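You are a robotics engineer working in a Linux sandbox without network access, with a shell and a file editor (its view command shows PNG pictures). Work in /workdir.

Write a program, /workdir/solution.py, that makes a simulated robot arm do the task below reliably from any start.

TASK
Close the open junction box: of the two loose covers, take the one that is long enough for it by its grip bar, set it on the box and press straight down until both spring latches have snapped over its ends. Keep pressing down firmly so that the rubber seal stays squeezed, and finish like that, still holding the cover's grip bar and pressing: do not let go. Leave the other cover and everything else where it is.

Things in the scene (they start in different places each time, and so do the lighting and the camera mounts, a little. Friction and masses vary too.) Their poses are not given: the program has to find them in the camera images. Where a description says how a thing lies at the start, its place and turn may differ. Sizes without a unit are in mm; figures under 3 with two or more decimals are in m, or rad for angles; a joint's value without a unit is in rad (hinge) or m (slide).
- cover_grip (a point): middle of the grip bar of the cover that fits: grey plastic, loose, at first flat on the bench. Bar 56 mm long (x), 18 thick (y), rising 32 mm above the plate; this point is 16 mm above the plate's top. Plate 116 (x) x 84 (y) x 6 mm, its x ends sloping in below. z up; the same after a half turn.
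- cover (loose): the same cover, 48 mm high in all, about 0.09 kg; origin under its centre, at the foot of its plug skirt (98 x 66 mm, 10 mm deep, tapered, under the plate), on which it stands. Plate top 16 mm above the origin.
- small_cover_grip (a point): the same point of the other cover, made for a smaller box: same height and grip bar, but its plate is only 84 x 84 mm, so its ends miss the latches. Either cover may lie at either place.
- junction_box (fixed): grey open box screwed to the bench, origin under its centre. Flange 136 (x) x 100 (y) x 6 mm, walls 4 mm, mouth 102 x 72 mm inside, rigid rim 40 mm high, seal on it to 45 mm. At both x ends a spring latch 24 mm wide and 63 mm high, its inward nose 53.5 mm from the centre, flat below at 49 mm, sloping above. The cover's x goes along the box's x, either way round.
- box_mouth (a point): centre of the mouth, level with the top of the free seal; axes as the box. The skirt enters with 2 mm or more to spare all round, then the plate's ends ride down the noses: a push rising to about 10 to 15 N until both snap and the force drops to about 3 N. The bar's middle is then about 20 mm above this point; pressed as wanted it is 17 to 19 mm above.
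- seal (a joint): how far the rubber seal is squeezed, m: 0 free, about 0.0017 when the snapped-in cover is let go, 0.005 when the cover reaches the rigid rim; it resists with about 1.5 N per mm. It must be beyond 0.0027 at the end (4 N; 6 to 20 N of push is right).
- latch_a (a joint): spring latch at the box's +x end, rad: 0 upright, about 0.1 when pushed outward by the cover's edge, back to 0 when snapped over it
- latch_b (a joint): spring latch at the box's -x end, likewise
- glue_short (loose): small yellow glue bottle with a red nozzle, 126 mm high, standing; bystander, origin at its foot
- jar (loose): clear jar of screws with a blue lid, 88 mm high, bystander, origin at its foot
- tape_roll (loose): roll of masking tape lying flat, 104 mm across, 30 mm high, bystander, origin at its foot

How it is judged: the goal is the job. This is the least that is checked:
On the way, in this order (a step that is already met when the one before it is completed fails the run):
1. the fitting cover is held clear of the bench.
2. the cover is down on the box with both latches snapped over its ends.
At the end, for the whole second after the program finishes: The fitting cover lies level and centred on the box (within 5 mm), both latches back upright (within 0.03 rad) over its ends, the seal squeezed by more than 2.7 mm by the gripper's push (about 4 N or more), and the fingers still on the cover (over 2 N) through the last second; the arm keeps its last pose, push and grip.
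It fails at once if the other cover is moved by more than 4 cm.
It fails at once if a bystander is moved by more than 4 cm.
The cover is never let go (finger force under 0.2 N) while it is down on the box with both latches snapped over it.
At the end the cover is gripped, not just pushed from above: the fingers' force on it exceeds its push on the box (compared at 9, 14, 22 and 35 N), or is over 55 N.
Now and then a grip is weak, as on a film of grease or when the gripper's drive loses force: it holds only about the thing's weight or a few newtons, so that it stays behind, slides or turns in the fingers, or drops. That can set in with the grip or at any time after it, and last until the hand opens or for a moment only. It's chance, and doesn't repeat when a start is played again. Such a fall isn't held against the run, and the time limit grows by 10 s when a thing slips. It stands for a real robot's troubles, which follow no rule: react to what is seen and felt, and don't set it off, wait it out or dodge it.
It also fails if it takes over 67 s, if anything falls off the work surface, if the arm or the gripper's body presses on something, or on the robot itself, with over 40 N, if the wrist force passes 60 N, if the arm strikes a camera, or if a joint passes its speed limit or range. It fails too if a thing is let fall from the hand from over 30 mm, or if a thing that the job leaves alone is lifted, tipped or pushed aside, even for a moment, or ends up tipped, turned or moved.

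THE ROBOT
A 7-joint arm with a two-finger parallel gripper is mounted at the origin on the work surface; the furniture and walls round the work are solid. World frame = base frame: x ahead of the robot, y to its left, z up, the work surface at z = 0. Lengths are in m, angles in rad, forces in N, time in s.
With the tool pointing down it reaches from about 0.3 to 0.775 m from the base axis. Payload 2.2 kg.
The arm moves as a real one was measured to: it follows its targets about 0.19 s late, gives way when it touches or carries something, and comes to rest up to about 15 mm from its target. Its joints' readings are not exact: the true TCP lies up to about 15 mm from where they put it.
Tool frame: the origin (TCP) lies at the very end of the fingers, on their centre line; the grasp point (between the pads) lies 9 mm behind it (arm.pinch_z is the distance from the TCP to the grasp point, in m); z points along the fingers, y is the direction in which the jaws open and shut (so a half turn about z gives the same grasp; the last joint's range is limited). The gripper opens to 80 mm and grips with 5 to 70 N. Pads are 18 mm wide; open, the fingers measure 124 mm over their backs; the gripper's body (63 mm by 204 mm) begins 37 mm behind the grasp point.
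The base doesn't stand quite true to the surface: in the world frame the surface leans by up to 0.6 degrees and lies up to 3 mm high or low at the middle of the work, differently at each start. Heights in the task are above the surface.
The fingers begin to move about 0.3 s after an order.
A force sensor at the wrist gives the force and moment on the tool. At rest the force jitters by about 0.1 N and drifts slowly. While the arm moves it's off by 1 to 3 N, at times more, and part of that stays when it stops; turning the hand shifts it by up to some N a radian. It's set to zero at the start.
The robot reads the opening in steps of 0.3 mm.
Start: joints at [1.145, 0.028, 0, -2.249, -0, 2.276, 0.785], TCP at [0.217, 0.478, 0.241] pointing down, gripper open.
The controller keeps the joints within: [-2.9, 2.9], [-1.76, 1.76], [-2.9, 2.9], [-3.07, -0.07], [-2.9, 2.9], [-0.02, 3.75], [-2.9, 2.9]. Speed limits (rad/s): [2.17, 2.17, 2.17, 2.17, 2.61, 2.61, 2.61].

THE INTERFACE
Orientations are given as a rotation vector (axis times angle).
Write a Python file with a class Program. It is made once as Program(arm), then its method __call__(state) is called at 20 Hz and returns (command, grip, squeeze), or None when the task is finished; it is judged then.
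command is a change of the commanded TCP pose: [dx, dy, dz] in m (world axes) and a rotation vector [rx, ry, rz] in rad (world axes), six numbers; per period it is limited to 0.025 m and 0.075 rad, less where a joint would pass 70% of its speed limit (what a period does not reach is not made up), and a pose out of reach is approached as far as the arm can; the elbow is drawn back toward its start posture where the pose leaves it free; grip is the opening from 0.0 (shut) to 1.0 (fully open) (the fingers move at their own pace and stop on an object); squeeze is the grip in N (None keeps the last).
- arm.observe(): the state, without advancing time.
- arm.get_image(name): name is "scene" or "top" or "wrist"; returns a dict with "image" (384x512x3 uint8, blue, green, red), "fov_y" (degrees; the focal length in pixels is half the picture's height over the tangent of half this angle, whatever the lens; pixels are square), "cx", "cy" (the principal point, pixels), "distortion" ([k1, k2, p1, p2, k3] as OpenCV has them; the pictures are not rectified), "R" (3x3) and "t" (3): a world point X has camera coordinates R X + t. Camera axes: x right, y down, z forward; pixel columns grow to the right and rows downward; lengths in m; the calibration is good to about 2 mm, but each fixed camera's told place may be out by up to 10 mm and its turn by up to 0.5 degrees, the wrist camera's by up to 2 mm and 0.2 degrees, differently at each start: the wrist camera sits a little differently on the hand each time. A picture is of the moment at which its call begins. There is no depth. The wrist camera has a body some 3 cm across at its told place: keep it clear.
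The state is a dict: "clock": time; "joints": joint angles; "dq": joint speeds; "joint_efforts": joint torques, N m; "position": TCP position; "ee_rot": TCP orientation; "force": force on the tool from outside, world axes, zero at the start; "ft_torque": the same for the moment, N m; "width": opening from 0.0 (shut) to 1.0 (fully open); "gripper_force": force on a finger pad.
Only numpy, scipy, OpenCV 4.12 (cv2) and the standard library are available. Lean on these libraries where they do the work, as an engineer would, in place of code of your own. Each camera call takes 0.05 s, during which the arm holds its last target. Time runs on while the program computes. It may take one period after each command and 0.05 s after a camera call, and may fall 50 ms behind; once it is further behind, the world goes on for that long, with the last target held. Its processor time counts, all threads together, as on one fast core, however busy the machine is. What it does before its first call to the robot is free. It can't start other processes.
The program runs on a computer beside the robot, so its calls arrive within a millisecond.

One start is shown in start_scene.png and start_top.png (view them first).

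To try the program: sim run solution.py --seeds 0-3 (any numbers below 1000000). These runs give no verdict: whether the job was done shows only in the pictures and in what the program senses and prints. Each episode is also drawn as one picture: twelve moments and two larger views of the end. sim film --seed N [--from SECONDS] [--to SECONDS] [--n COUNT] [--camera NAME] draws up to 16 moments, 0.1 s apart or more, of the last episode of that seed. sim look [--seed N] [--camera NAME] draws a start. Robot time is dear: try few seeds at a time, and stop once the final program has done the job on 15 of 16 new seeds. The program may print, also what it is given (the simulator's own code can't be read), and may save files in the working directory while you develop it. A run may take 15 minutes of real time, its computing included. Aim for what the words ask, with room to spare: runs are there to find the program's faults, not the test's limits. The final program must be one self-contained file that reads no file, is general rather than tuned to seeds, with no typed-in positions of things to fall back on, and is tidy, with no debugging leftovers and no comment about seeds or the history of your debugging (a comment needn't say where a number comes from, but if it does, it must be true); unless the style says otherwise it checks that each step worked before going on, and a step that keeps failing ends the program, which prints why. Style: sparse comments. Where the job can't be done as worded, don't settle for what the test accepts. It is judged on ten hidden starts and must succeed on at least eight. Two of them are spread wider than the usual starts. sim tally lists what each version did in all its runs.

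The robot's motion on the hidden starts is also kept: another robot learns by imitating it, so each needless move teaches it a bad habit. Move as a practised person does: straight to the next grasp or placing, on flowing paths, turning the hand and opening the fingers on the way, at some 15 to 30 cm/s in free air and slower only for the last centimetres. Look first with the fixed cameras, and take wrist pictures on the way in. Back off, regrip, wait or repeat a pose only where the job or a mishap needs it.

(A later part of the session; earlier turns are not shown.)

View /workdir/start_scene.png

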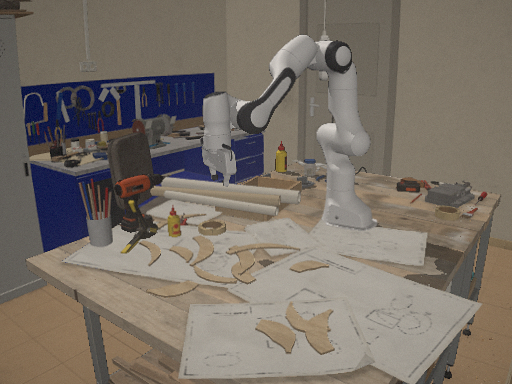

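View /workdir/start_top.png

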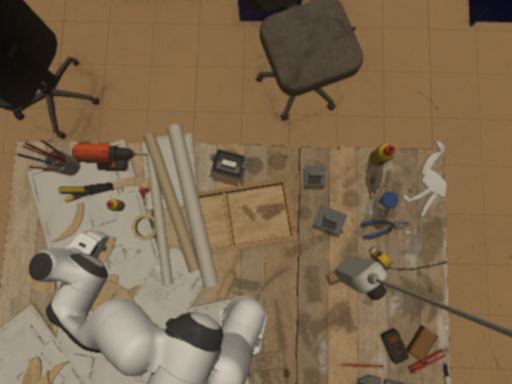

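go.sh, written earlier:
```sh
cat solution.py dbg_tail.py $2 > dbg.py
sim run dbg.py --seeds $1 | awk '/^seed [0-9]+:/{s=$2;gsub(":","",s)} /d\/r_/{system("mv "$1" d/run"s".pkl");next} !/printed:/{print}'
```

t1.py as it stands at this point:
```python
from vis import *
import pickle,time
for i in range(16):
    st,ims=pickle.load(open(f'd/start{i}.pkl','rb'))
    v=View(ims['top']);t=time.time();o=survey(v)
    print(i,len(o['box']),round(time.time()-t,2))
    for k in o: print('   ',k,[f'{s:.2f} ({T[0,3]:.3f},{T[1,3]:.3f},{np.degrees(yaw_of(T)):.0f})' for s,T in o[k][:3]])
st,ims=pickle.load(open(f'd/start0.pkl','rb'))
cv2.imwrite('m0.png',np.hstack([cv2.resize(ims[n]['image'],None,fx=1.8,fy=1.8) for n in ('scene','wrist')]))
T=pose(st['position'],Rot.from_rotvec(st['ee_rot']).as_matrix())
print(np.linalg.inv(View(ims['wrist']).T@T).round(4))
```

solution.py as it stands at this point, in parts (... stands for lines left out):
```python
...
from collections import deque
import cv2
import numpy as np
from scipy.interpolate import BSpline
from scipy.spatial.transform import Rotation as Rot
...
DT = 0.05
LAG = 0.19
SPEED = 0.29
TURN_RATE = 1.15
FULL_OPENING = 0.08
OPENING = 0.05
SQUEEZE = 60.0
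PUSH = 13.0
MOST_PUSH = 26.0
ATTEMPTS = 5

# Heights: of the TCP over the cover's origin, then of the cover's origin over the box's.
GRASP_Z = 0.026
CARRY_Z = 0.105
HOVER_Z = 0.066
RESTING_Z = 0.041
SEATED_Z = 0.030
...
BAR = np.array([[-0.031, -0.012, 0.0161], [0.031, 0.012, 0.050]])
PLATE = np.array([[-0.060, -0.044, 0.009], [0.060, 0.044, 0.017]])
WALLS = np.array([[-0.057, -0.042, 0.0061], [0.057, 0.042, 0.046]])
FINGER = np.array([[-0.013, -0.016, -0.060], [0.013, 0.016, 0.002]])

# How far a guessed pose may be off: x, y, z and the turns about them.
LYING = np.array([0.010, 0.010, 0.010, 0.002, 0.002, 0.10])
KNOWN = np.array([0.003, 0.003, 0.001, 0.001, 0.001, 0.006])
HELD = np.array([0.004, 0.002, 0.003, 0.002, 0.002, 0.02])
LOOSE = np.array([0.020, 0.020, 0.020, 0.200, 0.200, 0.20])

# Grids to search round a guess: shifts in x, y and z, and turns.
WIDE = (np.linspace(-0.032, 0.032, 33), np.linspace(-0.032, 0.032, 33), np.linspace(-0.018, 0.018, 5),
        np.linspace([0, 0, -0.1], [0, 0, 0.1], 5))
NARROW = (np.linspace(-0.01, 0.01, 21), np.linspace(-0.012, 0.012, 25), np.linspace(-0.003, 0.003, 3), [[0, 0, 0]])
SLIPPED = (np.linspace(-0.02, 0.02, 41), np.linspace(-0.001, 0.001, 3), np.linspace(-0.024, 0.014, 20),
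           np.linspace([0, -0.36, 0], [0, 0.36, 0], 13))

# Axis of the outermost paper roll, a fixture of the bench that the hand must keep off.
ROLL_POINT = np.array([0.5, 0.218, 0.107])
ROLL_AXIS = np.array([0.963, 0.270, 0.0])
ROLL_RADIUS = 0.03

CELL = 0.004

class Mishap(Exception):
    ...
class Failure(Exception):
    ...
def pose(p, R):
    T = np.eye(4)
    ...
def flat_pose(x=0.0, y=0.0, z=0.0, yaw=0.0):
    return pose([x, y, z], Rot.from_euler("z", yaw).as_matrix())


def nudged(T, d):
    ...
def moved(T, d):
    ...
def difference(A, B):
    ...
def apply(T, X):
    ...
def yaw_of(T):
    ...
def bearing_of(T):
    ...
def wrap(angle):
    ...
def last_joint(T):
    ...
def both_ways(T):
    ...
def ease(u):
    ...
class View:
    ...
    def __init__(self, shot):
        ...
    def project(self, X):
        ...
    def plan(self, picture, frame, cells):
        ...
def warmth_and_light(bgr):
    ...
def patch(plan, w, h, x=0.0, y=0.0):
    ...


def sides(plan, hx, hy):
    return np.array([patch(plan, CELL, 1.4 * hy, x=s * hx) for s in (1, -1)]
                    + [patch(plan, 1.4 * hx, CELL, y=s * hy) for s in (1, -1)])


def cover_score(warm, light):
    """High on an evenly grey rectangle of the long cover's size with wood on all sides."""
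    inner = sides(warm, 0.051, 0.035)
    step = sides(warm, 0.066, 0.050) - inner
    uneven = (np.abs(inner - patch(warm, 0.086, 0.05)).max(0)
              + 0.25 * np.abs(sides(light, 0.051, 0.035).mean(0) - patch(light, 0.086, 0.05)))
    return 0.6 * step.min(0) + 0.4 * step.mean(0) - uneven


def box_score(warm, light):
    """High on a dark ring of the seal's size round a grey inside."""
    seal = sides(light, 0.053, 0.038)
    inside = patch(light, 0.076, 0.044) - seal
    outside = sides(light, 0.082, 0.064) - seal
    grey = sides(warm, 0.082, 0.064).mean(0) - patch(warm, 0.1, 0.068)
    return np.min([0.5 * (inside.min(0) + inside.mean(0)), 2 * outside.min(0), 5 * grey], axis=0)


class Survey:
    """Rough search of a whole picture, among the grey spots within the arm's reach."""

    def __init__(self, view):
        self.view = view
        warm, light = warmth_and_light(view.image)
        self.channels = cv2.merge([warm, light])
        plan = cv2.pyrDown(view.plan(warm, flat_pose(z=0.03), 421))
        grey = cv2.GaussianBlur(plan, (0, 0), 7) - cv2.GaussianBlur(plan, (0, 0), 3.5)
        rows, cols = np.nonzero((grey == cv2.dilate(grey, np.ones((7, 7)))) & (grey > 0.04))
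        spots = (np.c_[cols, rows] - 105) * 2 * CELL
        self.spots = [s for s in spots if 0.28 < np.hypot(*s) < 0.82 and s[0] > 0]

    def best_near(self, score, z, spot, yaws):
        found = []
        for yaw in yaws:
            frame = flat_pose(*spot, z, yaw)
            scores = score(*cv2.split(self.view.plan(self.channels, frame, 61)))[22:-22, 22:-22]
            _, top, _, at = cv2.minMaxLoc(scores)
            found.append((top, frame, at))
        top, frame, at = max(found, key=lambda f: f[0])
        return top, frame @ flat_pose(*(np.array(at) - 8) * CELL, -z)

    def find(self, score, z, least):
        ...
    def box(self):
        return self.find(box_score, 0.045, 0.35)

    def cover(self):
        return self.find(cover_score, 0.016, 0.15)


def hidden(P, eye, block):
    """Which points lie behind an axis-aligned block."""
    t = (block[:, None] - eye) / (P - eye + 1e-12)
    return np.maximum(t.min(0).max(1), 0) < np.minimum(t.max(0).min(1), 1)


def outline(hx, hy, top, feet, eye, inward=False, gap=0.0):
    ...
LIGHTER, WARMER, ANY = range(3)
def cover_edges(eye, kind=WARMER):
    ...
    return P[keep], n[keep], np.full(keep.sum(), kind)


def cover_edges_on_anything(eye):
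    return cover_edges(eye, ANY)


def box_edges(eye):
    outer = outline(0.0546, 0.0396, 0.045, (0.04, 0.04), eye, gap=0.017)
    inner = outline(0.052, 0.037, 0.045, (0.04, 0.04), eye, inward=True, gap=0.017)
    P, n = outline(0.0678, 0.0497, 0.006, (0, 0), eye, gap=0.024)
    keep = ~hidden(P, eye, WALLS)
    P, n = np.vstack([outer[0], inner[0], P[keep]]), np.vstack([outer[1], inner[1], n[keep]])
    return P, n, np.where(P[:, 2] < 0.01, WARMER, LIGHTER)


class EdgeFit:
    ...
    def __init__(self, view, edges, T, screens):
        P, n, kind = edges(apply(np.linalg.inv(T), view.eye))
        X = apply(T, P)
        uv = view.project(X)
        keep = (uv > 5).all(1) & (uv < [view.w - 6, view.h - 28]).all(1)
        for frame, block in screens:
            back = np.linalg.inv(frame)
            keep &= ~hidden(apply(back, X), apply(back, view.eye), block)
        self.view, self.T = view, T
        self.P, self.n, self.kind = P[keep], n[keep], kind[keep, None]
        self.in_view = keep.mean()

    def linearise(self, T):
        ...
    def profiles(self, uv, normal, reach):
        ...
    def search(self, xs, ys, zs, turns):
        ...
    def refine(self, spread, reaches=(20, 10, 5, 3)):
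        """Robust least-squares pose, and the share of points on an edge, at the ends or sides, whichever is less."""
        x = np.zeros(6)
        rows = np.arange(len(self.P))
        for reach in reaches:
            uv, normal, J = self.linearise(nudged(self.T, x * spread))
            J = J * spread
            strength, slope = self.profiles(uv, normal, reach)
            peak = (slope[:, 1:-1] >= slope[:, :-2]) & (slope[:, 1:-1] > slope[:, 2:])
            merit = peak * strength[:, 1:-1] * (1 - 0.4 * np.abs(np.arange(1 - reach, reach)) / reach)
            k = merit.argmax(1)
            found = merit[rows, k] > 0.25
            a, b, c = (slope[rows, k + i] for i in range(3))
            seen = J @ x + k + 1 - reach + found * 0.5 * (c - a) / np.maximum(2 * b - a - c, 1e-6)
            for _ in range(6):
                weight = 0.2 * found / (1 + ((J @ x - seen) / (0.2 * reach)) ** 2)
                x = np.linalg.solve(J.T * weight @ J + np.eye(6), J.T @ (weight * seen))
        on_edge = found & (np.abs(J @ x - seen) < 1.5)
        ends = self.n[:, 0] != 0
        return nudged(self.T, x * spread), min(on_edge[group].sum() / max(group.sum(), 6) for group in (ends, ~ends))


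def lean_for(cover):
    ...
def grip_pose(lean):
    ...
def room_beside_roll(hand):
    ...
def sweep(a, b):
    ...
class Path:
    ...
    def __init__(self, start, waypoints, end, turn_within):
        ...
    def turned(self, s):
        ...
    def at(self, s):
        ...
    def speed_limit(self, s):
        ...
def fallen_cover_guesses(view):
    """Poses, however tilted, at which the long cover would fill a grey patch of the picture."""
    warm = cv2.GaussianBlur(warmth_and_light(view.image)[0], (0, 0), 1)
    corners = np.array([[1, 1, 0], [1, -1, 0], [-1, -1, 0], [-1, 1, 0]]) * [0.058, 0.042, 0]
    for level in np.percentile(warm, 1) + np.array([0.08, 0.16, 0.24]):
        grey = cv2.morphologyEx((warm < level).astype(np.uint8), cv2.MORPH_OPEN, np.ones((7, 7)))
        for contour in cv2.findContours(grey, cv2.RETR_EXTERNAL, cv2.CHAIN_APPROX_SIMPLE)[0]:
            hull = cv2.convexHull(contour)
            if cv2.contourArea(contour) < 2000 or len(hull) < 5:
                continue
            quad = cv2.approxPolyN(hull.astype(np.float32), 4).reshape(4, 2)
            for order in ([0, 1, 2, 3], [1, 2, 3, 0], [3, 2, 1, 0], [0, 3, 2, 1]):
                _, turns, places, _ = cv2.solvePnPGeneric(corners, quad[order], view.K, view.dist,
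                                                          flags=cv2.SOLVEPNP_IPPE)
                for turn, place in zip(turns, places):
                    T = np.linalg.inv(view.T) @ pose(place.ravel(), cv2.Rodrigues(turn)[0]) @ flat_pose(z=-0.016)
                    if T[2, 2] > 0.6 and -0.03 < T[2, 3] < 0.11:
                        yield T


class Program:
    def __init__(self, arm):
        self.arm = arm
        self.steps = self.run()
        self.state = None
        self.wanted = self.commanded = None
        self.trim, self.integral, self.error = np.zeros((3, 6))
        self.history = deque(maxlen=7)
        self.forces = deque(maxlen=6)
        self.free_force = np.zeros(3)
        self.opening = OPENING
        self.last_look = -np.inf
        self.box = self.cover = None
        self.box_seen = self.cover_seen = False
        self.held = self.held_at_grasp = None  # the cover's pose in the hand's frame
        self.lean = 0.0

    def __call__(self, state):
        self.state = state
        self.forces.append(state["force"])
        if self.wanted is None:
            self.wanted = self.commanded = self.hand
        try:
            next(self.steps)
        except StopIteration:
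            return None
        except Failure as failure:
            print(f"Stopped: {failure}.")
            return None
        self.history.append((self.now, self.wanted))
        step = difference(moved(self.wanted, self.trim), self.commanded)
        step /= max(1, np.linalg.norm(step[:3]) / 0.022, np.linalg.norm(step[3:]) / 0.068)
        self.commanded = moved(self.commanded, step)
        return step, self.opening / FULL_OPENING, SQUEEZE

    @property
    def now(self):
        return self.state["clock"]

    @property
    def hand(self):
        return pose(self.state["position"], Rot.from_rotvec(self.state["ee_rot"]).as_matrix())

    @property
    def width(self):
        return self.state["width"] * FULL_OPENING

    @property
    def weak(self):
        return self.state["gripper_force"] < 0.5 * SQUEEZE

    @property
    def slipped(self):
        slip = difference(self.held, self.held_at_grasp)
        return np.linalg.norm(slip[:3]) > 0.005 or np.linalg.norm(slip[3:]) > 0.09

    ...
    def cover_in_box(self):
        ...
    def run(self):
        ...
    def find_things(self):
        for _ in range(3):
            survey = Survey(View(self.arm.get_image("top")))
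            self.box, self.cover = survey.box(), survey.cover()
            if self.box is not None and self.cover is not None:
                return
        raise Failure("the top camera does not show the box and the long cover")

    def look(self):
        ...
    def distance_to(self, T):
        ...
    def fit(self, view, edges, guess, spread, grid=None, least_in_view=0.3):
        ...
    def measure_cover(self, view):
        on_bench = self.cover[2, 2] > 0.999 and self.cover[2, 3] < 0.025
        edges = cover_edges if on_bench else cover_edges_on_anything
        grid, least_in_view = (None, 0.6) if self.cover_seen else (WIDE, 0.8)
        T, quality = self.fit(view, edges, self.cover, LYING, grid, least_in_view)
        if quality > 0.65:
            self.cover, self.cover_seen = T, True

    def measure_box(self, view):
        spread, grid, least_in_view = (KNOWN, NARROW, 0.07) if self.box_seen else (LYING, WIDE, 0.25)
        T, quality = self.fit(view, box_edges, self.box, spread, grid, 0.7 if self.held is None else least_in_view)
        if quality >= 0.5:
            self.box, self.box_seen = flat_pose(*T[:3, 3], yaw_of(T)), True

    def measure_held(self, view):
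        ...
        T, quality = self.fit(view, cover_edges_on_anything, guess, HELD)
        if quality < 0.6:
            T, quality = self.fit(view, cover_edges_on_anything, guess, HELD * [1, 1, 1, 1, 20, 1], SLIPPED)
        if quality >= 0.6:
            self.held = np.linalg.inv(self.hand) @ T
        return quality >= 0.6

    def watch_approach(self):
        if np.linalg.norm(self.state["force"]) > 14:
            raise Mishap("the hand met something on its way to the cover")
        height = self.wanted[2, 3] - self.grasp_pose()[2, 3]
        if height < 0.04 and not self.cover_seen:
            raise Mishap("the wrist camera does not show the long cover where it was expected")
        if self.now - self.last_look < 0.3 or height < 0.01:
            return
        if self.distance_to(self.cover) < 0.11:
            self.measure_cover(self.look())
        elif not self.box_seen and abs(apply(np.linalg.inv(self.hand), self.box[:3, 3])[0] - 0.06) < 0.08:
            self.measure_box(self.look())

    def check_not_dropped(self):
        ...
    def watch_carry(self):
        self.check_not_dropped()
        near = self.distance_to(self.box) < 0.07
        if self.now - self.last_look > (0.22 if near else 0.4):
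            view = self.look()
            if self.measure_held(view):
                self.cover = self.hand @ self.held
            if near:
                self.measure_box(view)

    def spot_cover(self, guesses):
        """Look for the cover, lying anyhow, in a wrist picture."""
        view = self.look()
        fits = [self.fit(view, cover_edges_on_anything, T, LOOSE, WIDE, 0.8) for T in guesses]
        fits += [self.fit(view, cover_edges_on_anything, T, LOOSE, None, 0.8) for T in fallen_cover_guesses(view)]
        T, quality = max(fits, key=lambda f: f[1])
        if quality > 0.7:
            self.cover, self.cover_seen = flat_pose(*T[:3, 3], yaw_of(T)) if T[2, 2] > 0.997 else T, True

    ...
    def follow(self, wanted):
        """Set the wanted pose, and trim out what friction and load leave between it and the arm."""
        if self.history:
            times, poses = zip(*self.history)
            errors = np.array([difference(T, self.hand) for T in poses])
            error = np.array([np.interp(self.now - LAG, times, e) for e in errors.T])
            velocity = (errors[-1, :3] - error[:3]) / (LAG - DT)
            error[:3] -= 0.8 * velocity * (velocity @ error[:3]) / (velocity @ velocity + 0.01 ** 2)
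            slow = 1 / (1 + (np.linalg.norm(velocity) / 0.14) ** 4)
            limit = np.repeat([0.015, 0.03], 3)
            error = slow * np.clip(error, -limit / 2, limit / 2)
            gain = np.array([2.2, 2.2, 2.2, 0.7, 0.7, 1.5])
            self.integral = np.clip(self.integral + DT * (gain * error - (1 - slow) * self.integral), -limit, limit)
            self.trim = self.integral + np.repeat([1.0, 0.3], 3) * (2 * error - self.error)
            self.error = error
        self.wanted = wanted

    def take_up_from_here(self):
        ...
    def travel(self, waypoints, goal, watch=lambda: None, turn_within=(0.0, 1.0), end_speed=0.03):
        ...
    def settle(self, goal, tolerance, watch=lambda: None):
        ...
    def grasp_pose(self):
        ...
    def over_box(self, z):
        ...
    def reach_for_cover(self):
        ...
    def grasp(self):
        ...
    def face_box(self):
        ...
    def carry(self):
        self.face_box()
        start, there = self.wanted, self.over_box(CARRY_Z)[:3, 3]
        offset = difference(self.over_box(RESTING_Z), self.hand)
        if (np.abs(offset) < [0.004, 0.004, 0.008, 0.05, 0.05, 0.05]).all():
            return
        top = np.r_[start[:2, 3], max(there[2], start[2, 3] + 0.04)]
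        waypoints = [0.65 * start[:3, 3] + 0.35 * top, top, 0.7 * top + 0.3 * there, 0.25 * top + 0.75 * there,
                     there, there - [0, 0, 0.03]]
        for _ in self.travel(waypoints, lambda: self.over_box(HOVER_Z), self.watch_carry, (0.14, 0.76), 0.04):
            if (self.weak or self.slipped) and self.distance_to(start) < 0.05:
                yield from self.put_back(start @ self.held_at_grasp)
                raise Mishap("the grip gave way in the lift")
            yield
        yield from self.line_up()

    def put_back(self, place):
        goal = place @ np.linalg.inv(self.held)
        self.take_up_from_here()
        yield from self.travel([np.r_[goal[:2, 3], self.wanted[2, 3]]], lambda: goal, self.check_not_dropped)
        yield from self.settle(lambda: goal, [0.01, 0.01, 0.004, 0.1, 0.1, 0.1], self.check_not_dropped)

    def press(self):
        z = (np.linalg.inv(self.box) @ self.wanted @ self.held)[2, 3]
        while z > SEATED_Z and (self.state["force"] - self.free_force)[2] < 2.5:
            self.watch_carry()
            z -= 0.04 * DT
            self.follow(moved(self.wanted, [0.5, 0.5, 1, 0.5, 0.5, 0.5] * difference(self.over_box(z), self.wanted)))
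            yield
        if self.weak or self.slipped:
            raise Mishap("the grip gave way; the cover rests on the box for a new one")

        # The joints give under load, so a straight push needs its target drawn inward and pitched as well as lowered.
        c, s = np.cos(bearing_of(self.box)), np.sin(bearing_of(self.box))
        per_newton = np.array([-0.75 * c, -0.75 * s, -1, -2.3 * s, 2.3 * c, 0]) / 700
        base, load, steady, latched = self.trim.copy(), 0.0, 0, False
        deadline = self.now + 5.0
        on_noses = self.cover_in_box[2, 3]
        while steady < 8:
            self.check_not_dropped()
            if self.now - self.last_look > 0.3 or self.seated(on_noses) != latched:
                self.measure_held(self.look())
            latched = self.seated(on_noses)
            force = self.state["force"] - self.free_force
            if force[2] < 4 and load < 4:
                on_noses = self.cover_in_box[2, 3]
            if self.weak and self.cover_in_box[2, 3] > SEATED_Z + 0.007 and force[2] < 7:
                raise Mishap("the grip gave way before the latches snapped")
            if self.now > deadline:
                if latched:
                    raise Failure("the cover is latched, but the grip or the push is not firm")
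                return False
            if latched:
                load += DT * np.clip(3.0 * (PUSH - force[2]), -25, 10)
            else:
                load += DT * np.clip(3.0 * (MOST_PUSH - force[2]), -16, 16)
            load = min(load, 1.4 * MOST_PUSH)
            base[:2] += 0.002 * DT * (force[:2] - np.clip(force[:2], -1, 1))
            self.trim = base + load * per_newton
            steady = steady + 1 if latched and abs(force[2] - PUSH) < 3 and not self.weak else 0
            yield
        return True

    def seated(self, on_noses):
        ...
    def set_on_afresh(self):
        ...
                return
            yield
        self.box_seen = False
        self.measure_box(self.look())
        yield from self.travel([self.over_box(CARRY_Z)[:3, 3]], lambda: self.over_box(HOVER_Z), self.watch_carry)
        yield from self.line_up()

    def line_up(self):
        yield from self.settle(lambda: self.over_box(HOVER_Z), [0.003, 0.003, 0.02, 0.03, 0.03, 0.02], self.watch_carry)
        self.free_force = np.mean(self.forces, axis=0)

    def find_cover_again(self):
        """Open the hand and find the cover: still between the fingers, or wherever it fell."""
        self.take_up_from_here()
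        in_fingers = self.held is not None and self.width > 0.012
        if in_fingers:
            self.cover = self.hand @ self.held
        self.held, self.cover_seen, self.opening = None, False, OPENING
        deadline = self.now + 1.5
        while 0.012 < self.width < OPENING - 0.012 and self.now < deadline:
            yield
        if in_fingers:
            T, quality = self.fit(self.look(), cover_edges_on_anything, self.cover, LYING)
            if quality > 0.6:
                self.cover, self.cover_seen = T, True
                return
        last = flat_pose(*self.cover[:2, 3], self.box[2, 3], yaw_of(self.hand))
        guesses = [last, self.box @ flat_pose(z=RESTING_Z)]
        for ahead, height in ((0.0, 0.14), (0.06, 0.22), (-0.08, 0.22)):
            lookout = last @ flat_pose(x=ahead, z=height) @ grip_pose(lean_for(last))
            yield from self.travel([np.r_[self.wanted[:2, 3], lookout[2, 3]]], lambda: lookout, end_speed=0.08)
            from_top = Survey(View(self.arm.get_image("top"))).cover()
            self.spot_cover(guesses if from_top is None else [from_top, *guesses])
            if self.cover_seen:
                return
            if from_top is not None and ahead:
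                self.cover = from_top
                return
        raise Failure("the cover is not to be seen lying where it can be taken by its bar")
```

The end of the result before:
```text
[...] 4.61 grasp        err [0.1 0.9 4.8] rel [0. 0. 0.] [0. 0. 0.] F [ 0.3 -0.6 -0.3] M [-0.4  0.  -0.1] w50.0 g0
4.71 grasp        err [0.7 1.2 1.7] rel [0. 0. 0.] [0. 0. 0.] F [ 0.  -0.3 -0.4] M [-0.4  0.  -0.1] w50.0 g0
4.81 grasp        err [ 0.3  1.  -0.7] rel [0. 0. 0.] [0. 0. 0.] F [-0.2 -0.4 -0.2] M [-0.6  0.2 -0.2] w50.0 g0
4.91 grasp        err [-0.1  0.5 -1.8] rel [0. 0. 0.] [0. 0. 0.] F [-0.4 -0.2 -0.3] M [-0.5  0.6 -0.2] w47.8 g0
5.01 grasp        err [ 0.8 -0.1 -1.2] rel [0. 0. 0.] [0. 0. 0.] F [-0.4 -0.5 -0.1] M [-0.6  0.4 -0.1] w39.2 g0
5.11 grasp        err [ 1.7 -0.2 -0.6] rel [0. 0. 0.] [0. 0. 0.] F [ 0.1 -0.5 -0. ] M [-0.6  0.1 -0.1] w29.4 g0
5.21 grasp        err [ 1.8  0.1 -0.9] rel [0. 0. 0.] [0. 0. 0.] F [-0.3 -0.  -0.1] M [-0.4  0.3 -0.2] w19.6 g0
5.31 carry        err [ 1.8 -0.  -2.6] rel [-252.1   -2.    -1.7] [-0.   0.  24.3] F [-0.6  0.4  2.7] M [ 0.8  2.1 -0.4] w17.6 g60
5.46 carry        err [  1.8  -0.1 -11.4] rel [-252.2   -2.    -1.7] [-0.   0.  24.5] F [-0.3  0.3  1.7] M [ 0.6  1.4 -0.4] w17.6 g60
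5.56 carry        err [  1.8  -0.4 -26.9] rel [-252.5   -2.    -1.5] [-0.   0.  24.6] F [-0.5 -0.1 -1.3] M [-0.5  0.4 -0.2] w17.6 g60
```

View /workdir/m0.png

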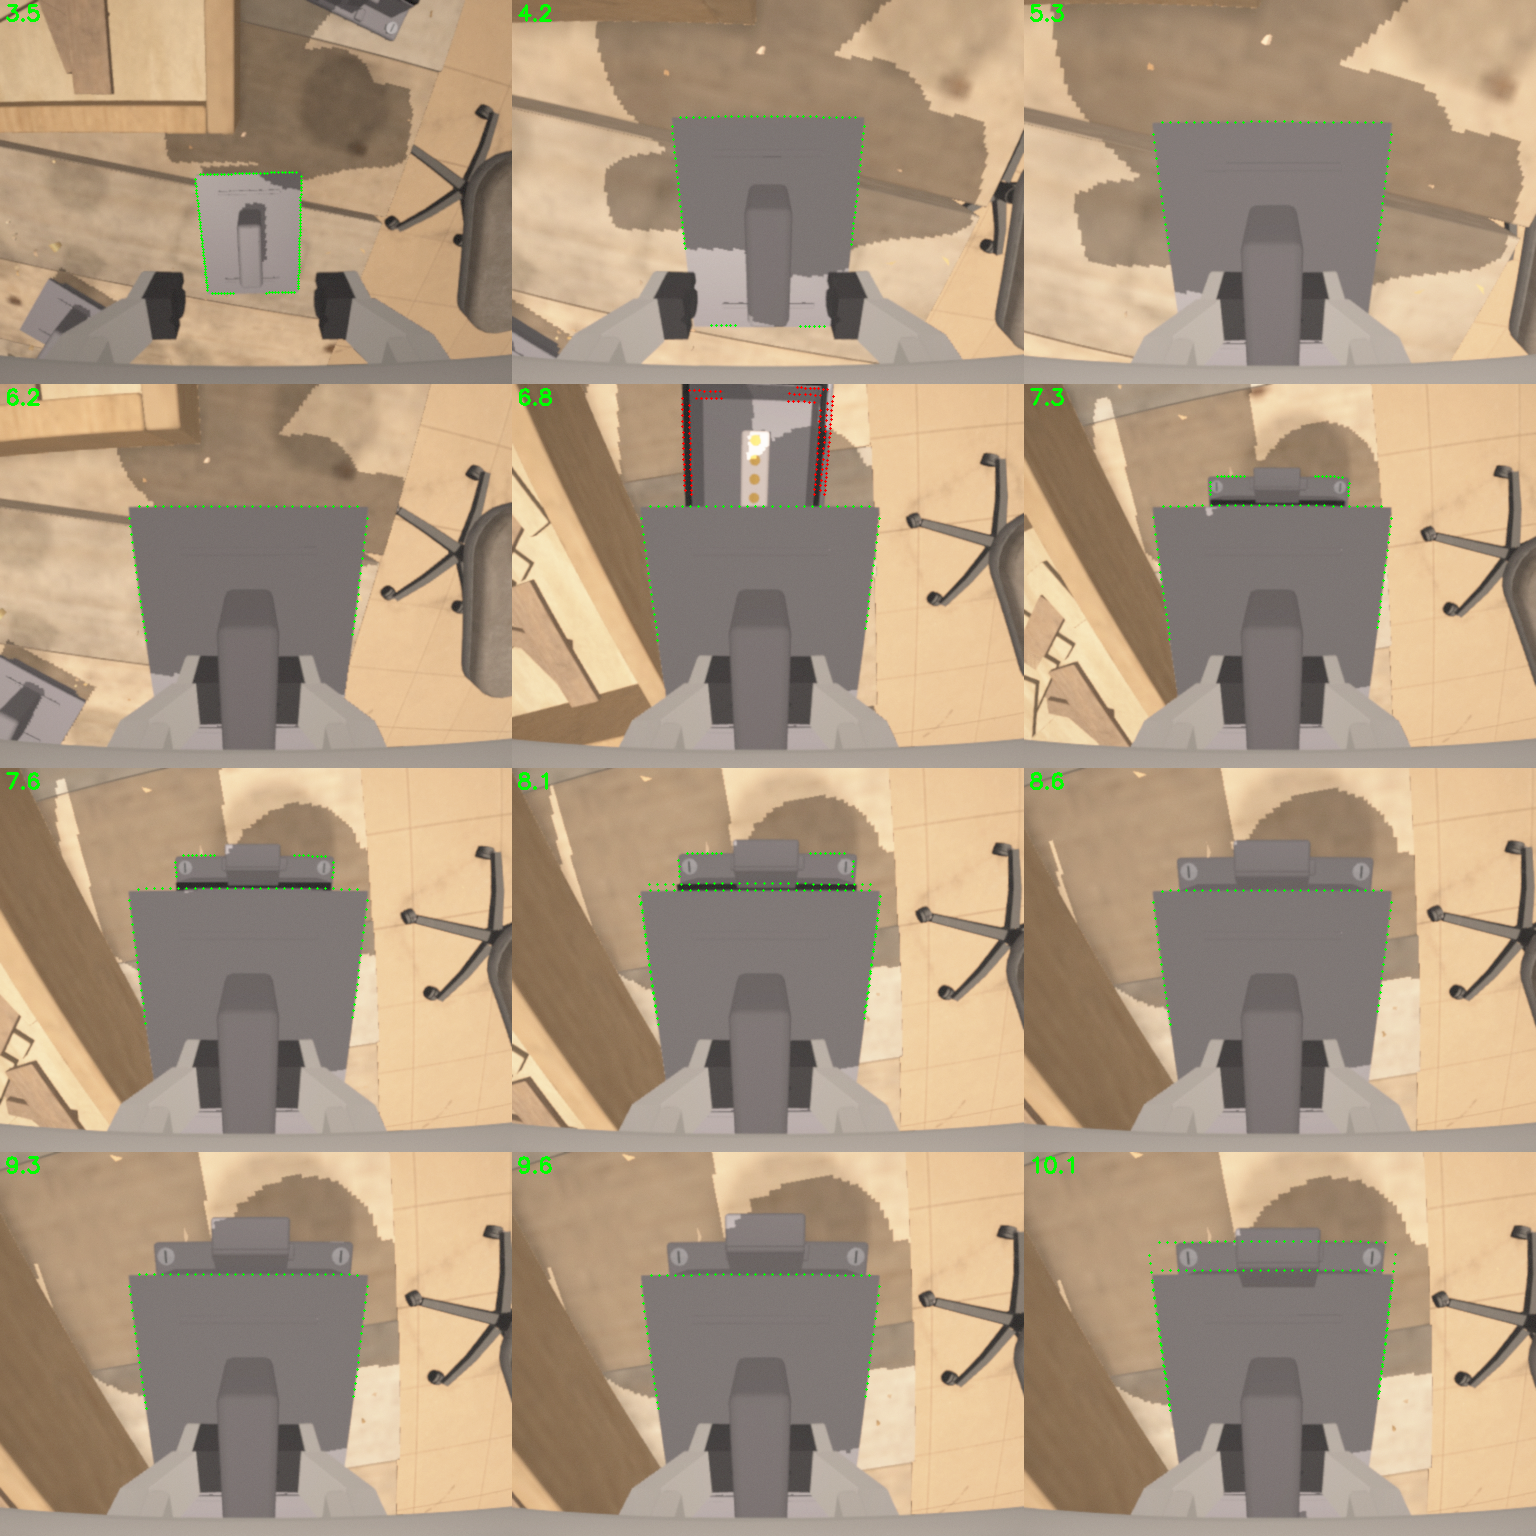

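```bash
cd /workdir; python3 - <<'E'
s=open('solution.py').read()
def rep(a,b):
    global s
    assert s.count(a)==1,a
    s=s.replace(a,b)
def between(a,b,new):
    global s
    i=s.index(a);j=s.index(b,i) if b else len(s)
    s=s[:i]+new+s[j:]
rep('''def cover_score(warm, light):
    """High on an evenly grey rectangle of the long cover's size with wood on all sides."""
''','''def cover_score(plan_at):
    """High on an evenly grey rectangle of the long cover's size with wood on all sides."""
    warm, light = plan_at(0.016)
''')
between("def box_score","class Survey",'''def box_score(plan_at):
    """High on a dark ring of the seal's size round a grey inside with a light terminal strip."""
    warm, light = plan_at(0.045)
    seal = sides(light, 0.053, 0.038)
    inside = patch(light, 0.076, 0.044) - seal
    outside = sides(light, 0.082, 0.064) - seal
    grey = sides(warm, 0.082, 0.064).mean(0) - patch(warm, 0.1, 0.068)
    ring = np.min([0.5 * (inside.min(0) + inside.mean(0)), 2 * outside.mean(0), 5 * grey], axis=0)
    floor = plan_at(0.018)[1]
    strip = patch(floor, 0.052, 0.012) - np.maximum(*(patch(floor, 0.052, CELL, y=y) for y in (-0.016, 0.016)))
    return np.sqrt(np.maximum(ring, 0) * np.maximum(strip, 0))


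''')
between("    def best_near","def hidden",'''    def best_near(self, score, spot, yaws):
        found = []
        for yaw in yaws:
            scores = score(lambda z: cv2.split(self.view.plan(self.channels, flat_pose(*spot, z, yaw), 61)))
            _, top, _, at = cv2.minMaxLoc(scores[22:-22, 22:-22])
            found.append((top, yaw, at))
        top, yaw, at = max(found)
        return top, flat_pose(*spot, yaw=yaw) @ flat_pose(*(np.array(at) - 8) * CELL)

    def find(self, score, least=0.15):
        rough = [self.best_near(score, spot, np.radians(np.arange(0, 180, 20))) for spot in self.spots]
        rough.sort(key=lambda f: -f[0])
        fine = [self.best_near(score, T[:2, 3], yaw_of(T) + np.radians(np.arange(-12, 13, 3))) for _, T in rough[:4]]
        return max(fine + [(least, None)], key=lambda f: f[0])[1]


''')
rep("survey.box(), survey.cover()","survey.find(box_score), survey.find(cover_score)")
rep('"top"))).cover()','"top"))).find(cover_score)')
rep('''    return pose([x, y, z], Rot.from_euler("z", yaw).as_matrix())''','''    return pose([x, y, z], cv2.Rodrigues(np.array([0.0, 0.0, yaw]))[0])''')
between("WIDE = ","# Axis of the outer",'''WIDE = (np.linspace(-0.033, 0.033, 34), np.linspace(-0.033, 0.033, 34), np.linspace(-0.018, 0.018, 5),
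        np.linspace([0, 0, -0.1], [0, 0, 0.1], 5))
WIDEST = (np.linspace(-0.05, 0.05, 51), np.linspace(-0.05, 0.05, 51), np.linspace(-0.018, 0.018, 5),
          np.linspace([0, 0, -0.32], [0, 0, 0.32], 17))
NARROW = (np.linspace(-0.012, 0.012, 25), np.linspace(-0.012, 0.012, 25), [0], [[0, 0, 0]])
SLIPPED = (np.linspace(-0.02, 0.02, 41), [0], np.linspace(-0.024, 0.016, 21),
           np.linspace([0, -0.36, 0], [0, 0.36, 0], 13))
PUSHED_UP = ([0], [0], np.linspace(-0.024, 0.024, 49), np.linspace([0, -0.12, 0], [0, 0.12, 0], 5))

''')
rep("KNOWN = np.array([0.003, 0.003, 0.001, 0.001, 0.001, 0.006])","KNOWN = np.array([0.005, 0.005, 0.0015, 0.001, 0.001, 0.006])")
rep("LOOSE = ","OVER_BOX = np.array([0.0, 0.001, 0.003, 0.001, 0.002, 0.01])\nLOOSE = ")
rep('''def box_edges(eye):''','''def cover_sides(eye):
    """The long edges alone: over the box the ends are grey on grey."""
    P, n, kind = cover_edges(eye)
    keep = n[:, 0] == 0
    return P[keep], n[keep], kind[keep]


def box_edges(eye):''')
rep("        self.in_view = keep.mean()\n","        self.in_view = keep.mean()\n        self.groups = [self.n[:, axis] != 0 for axis in (0, 1) if n[:, axis].any()]\n")
rep('''        ends = self.n[:, 0] != 0
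''','')
rep("for group in (ends, ~ends))","for group in self.groups)")
between("    @property\n    def slipped","    # Seeing",'''    @property
    def slip(self):
        """How far the cover has moved in the fingers, a turn counting by the way its ends have gone."""
        return np.linalg.norm(difference(self.held, self.held_at_grasp) * np.repeat([1, 0.058], 3))

    @property
    def push(self):
        return self.state["force"][2] - self.free_force[2]

    @property
    def cover_in_box(self):
        return np.linalg.inv(self.box) @ self.hand @ self.held

    def run(self):
        self.find_things()
        for attempt in range(ATTEMPTS):
            try:
                if attempt:
                    yield from self.find_cover_again()
                yield from self.reach_for_cover()
                yield from self.grasp()
                yield from self.carry()
                yield from self.close_box()
                return
            except Mishap as mishap:
                print(f"At {self.now:.1f} s: {mishap}.")
        raise Failure(f"the cover is not on after {ATTEMPTS} attempts")

''')
rep("self.box_seen = self.cover_seen = False","self.box_seen = self.box_seen_past_cover = self.cover_seen = False")
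between("    def measure_box","    def watch_approach",'''    def measure_box(self, view, grid=WIDE):
        holding = self.held is not None
        if self.box_seen:
            T, quality = self.fit(view, box_edges, self.box, KNOWN, NARROW, 0.07)
        else:
            T, quality = self.fit(view, box_edges, self.box, LYING, grid, 0.25 if holding else 0.7)
        if quality > 0.62:
            self.box, self.box_seen, self.box_seen_past_cover = flat_pose(*T[:3, 3], yaw_of(T)), True, holding

    def measure_held(self, view):
        over_box = self.distance_to(self.box) < 0.17
        edges, spread, grid = (cover_sides, OVER_BOX, PUSHED_UP) if over_box else (cover_edges, HELD, SLIPPED)
        guess = self.hand @ self.held
        T, quality = self.fit(view, edges, guess, spread)
        if quality < 0.8:
            T, quality = self.fit(view, edges, guess, spread * [1, 1, 1, 1, 20, 1], grid)
        if quality >= 0.8:
            self.held = np.linalg.inv(self.hand) @ T
        self.cover = self.hand @ self.held

''')
between("        near = self.distance_to(self.box) < 0.07","    def spot_cover",'''        distance = self.distance_to(self.box)
        if self.now - self.last_look > (0.22 if distance < 0.04 else 0.4) and not 0.04 <= distance < 0.08:
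            view = self.look()
            self.measure_held(view)
            if distance < 0.04:
                self.measure_box(view)

''')
rep("np.repeat([1.0, 0.3], 3) * (2 * error - self.error)","np.repeat([0.7, 0.2], 3) * (error + 1.6 * (error - self.error))")
rep("(self.weak or self.slipped) and self.distance_to(start) < 0.05","(self.weak or self.slip > 0.005) and self.distance_to(start) < 0.05")
rep('''        offset = difference(self.over_box(RESTING_Z), self.hand)
        if (np.abs(offset) < [0.004, 0.004, 0.008, 0.05, 0.05, 0.05]).all():
            return
''','')
rep('''        self.face_box()
''','''        self.face_box()
        if self.in_mouth():
            return
        self.box_seen_past_cover = False
''')
between("    def press(self):","    def find_cover_again",'''    def line_up(self):
        tolerance = [0.003, 0.003, 0.02, 0.03, 0.03, 0.02]
        yield from self.settle(lambda: self.over_box(HOVER_Z), tolerance, self.watch_carry)
        self.free_force = np.mean(self.forces, axis=0)

    def in_mouth(self):
        T = self.cover_in_box
        return T[2, 3] < RESTING_Z + 0.009 and np.hypot(*T[:2, 3]) < 0.007 and abs(T[0, 0]) * T[2, 2] > np.cos(0.1)

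    def seated(self, on_noses):
        """Whether the cover is level and down past the noses, given its height when it met them."""
        T = self.cover_in_box
        low = T[2, 3] < np.clip(on_noses - 0.0075, SEATED_Z + 0.001, SEATED_Z + 0.006)
        return low and self.in_mouth() and T[2, 2] > np.cos(0.05)

    def close_box(self):
        for attempt in range(3):
            if attempt:
                print(f"At {self.now:.1f} s: the cover is not in; looking at the box afresh.")
                yield from self.line_up_afresh()
            if self.box_seen_past_cover:
                yield from self.set_down()
                if self.in_mouth() and (yield from self.press()):
                    return
        raise Failure("the cover does not snap into the box")

    def set_down(self):
        z = (np.linalg.inv(self.box) @ self.wanted @ self.held)[2, 3]
        while z > SEATED_Z - 0.005 and self.push < (2 if self.in_mouth() else 7):
            self.watch_carry()
            z -= 0.045 * DT
            self.follow(moved(self.wanted, [0.5, 0.5, 1, 0.3, 0.3, 0.5] * difference(self.over_box(z), self.wanted)))
            yield
        if self.in_mouth() and self.slip > 0.012:
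            raise Mishap("the cover has shifted in the fingers; it rests on the box for a new grip")

    def press(self):
        """Push until the latches have snapped and the force is steady; False if they do not snap."""
        # The joints give under load, so a straight push needs its target drawn inward and pitched as well as lowered.
        c, s = np.cos(bearing_of(self.box)), np.sin(bearing_of(self.box))
        per_newton = np.array([-0.62 * c, -0.62 * s, -1, -2.0 * s, 2.0 * c, 0]) / 700
        base, load, steady, latched = self.trim.copy(), 0.0, 0, False
        on_noses, deadline = self.cover_in_box[2, 3], self.now + 5.0
        while steady < 6:
            self.check_not_dropped()
            if self.now - self.last_look > 0.3 or self.seated(on_noses) != latched:
                self.measure_held(self.look())
            latched = self.seated(on_noses)
            if self.push < 4 and load < 4:
                on_noses = self.cover_in_box[2, 3]
            if self.weak and not latched:
                yield from self.ease_off()
                if self.cover_in_box[2, 3] > max(on_noses - 0.005, SEATED_Z + 0.005):
                    raise Mishap("the grip is weak; the cover rests on the box for a new one")
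                base, load, latched = np.zeros(6), 0.0, True
            if self.now > deadline:
                if latched:
                    raise Failure("the cover is latched, but the push does not steady")
                return False
            target = MOST_PUSH if not latched else LIGHT_PUSH if self.weak else PUSH
            load = min(load + DT * np.clip(4 * (target - self.push), -25, 18), 1.4 * MOST_PUSH)
            sideways = (self.state["force"] - self.free_force)[:2]
            base[:2] += 0.002 * DT * (sideways - np.clip(sideways, -1, 1))
            self.trim = base + load * per_newton
            steady = steady + 1 if latched and abs(self.push - target) < 0.2 * target else 0
            yield
        print(f"The cover is latched and pressed with {self.push:.0f} N, gripped with {self.state['gripper_force']:.0f} N.")
        return True

    def ease_off(self):
        self.take_up_from_here()
        deadline = self.now + 0.6
        while self.push > 3 and self.now < deadline:
            yield
        self.measure_held(self.look())

    def line_up_afresh(self):
        """Lift the cover until the camera sees into the box again, and bring it back."""
        self.take_up_from_here()
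        aside = self.box @ flat_pose(x=0.1 * self.lean - 0.035, z=0.125) @ np.linalg.inv(self.held)
        above = np.r_[self.wanted[:2, 3], aside[2, 3]]
        for _ in self.travel([above, above], lambda: aside, self.check_not_dropped, (0.4, 1.0)):
            if self.push < -7:
                # The latches hold the cover down, which tells its true height in the box.
                self.box[2, 3] += self.cover_in_box[2, 3] - SEATED_Z - 0.003
                self.take_up_from_here()
                return
            yield
        self.box_seen = self.box_seen_past_cover = False
        view = self.look()
        T, quality = self.fit(view, cover_edges_on_anything, self.hand @ self.held, HELD * [1, 1, 1, 1, 20, 1], SLIPPED)
        if quality > 0.65:
            self.held = np.linalg.inv(self.hand) @ T
        self.measure_box(view, WIDEST)
        yield from self.travel([self.over_box(CARRY_Z)[:3, 3]], lambda: self.over_box(HOVER_Z), self.watch_carry)
        yield from self.line_up()

''')
rep("latched = self.seated(on_noses)\n","latched = self.seated(on_noses) or (latched and self.weak)\n")
rep("MOST_PUSH = 26.0","LIGHT_PUSH = 7.5\nMOST_PUSH = 26.0")
rep('''        if in_fingers:
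            self.cover = self.hand @ self.held
''','''        on_box = in_fingers and self.in_mouth()
        if in_fingers:
            self.cover = self.hand @ self.held
        if on_box:
            self.cover = self.box @ flat_pose(0, *self.cover_in_box[1:3, 3])
''')
rep('''            T, quality = self.fit(self.look(), cover_edges_on_anything, self.cover, LYING)
''','''            edges, spread = (cover_sides, LYING * [0, 1, 1, 1, 1, 1]) if on_box else (cover_edges, LYING)
            T, quality = self.fit(self.look(), edges, flat_pose(*self.cover[:3, 3], yaw_of(self.cover)), spread)
''')
open('solution.py','w').write(s)
s=open('dbg_tail.py').read()
s=s.replace("            f='d/r_","            for k,(_,i,_) in enumerate(s.arm.ims):\n                if 60<k<len(s.arm.ims)-3: i['image']=s.arm.ims[0][1]['image']\n            f='d/r_")
open('dbg_tail.py','w').write(s)
E
sed -i 's|/d\\/r_/|/^ *d\\/r_/|' go.sh
cat > t1.py <<'E'
from solution import *
import pickle,time
L=[]
for i in range(16):
    st,ims=pickle.load(open(f'd/start{i}.pkl','rb'))
    v=View(ims['top']);t=time.time();S=Survey(v);B,C=S.find(box_score),S.find(cover_score);t=time.time()-t;o=[]
    for T,sc in ((B,box_score),(C,cover_score)):
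        r=[S.best_near(sc,p,np.radians(np.arange(0,180,10))) for p in S.spots]
        o+=[T[:2,3].round(3),round(np.degrees(yaw_of(T))),round(max(a for a,_ in r),2),round(max(a for a,U in r if np.linalg.norm(U[:2,3]-T[:2,3])>.06),2)]
    print(i,round(t,2),*o)
    im=cv2.resize(v.plan(v.image,B@flat_pose(z=.045),50),None,fx=4,fy=4,interpolation=cv2.INTER_CUBIC);cv2.rectangle(im,(45,60),(155,140),(0,255,0));L.append(im)
cv2.imwrite('m0.png',np.vstack([np.hstack(L[:8]),np.hstack(L[8:])]))
E
python3 t1.py
```

View /workdir/m0.png

```text
0 0.25 [0.6  0.03] 74 0.61 0.12 [ 0.573 -0.253] 100 0.34 0.21
1 0.19 [ 0.584 -0.008] 103 0.56 0.23 [ 0.588 -0.305] 97 0.35 0.1
2 0.24 [ 0.612 -0.049] 71 0.57 0.15 [ 0.469 -0.363] 46 0.32 0.13
3 0.26 [ 0.611 -0.064] 89 0.46 0.23 [ 0.571 -0.314] 66 0.32 0.12
4 0.26 [0.598 0.043] 80 0.51 0.24 [ 0.508 -0.297] 80 0.31 0.18
5 0.21 [ 0.609 -0.   ] 86 0.48 0.29 [ 0.361 -0.309] 69 0.31 0.13
6 0.2 [ 0.605 -0.015] 94 0.36 0.25 [ 0.419 -0.309] 83 0.33 0.09
7 0.23 [0.615 0.075] 86 0.56 0.26 [ 0.588 -0.319] 97 0.35 0.13
8 0.21 [0.588 0.109] 100 0.38 0.25 [ 0.387 -0.357] 86 0.32 0.11
9 0.23 [ 0.624 -0.061] 86 0.34 0.26 [ 0.373 -0.341] 106 0.32 0.12
10 0.18 [0.599 0.011] 83 0.52 0.23 [ 0.56 -0.24] 103 0.29 0.1
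11 0.18 [0.569 0.077] 80 0.68 0.22 [ 0.355 -0.341] 80 0.33 0.12
12 0.21 [0.587 0.13 ] 80 0.61 0.29 [ 0.584 -0.252] 74 0.29 0.12
13 0.18 [0.608 0.127] 86 0.51 0.2 [ 0.593 -0.237] 69 0.32 0.09
14 0.18 [0.604 0.001] 100 0.64 0.25 [ 0.409 -0.3  ] 100 0.38 0.12
15 0.21 [0.599 0.103] 77 0.38 0.22 [ 0.471 -0.372] 86 0.27 0.1
```

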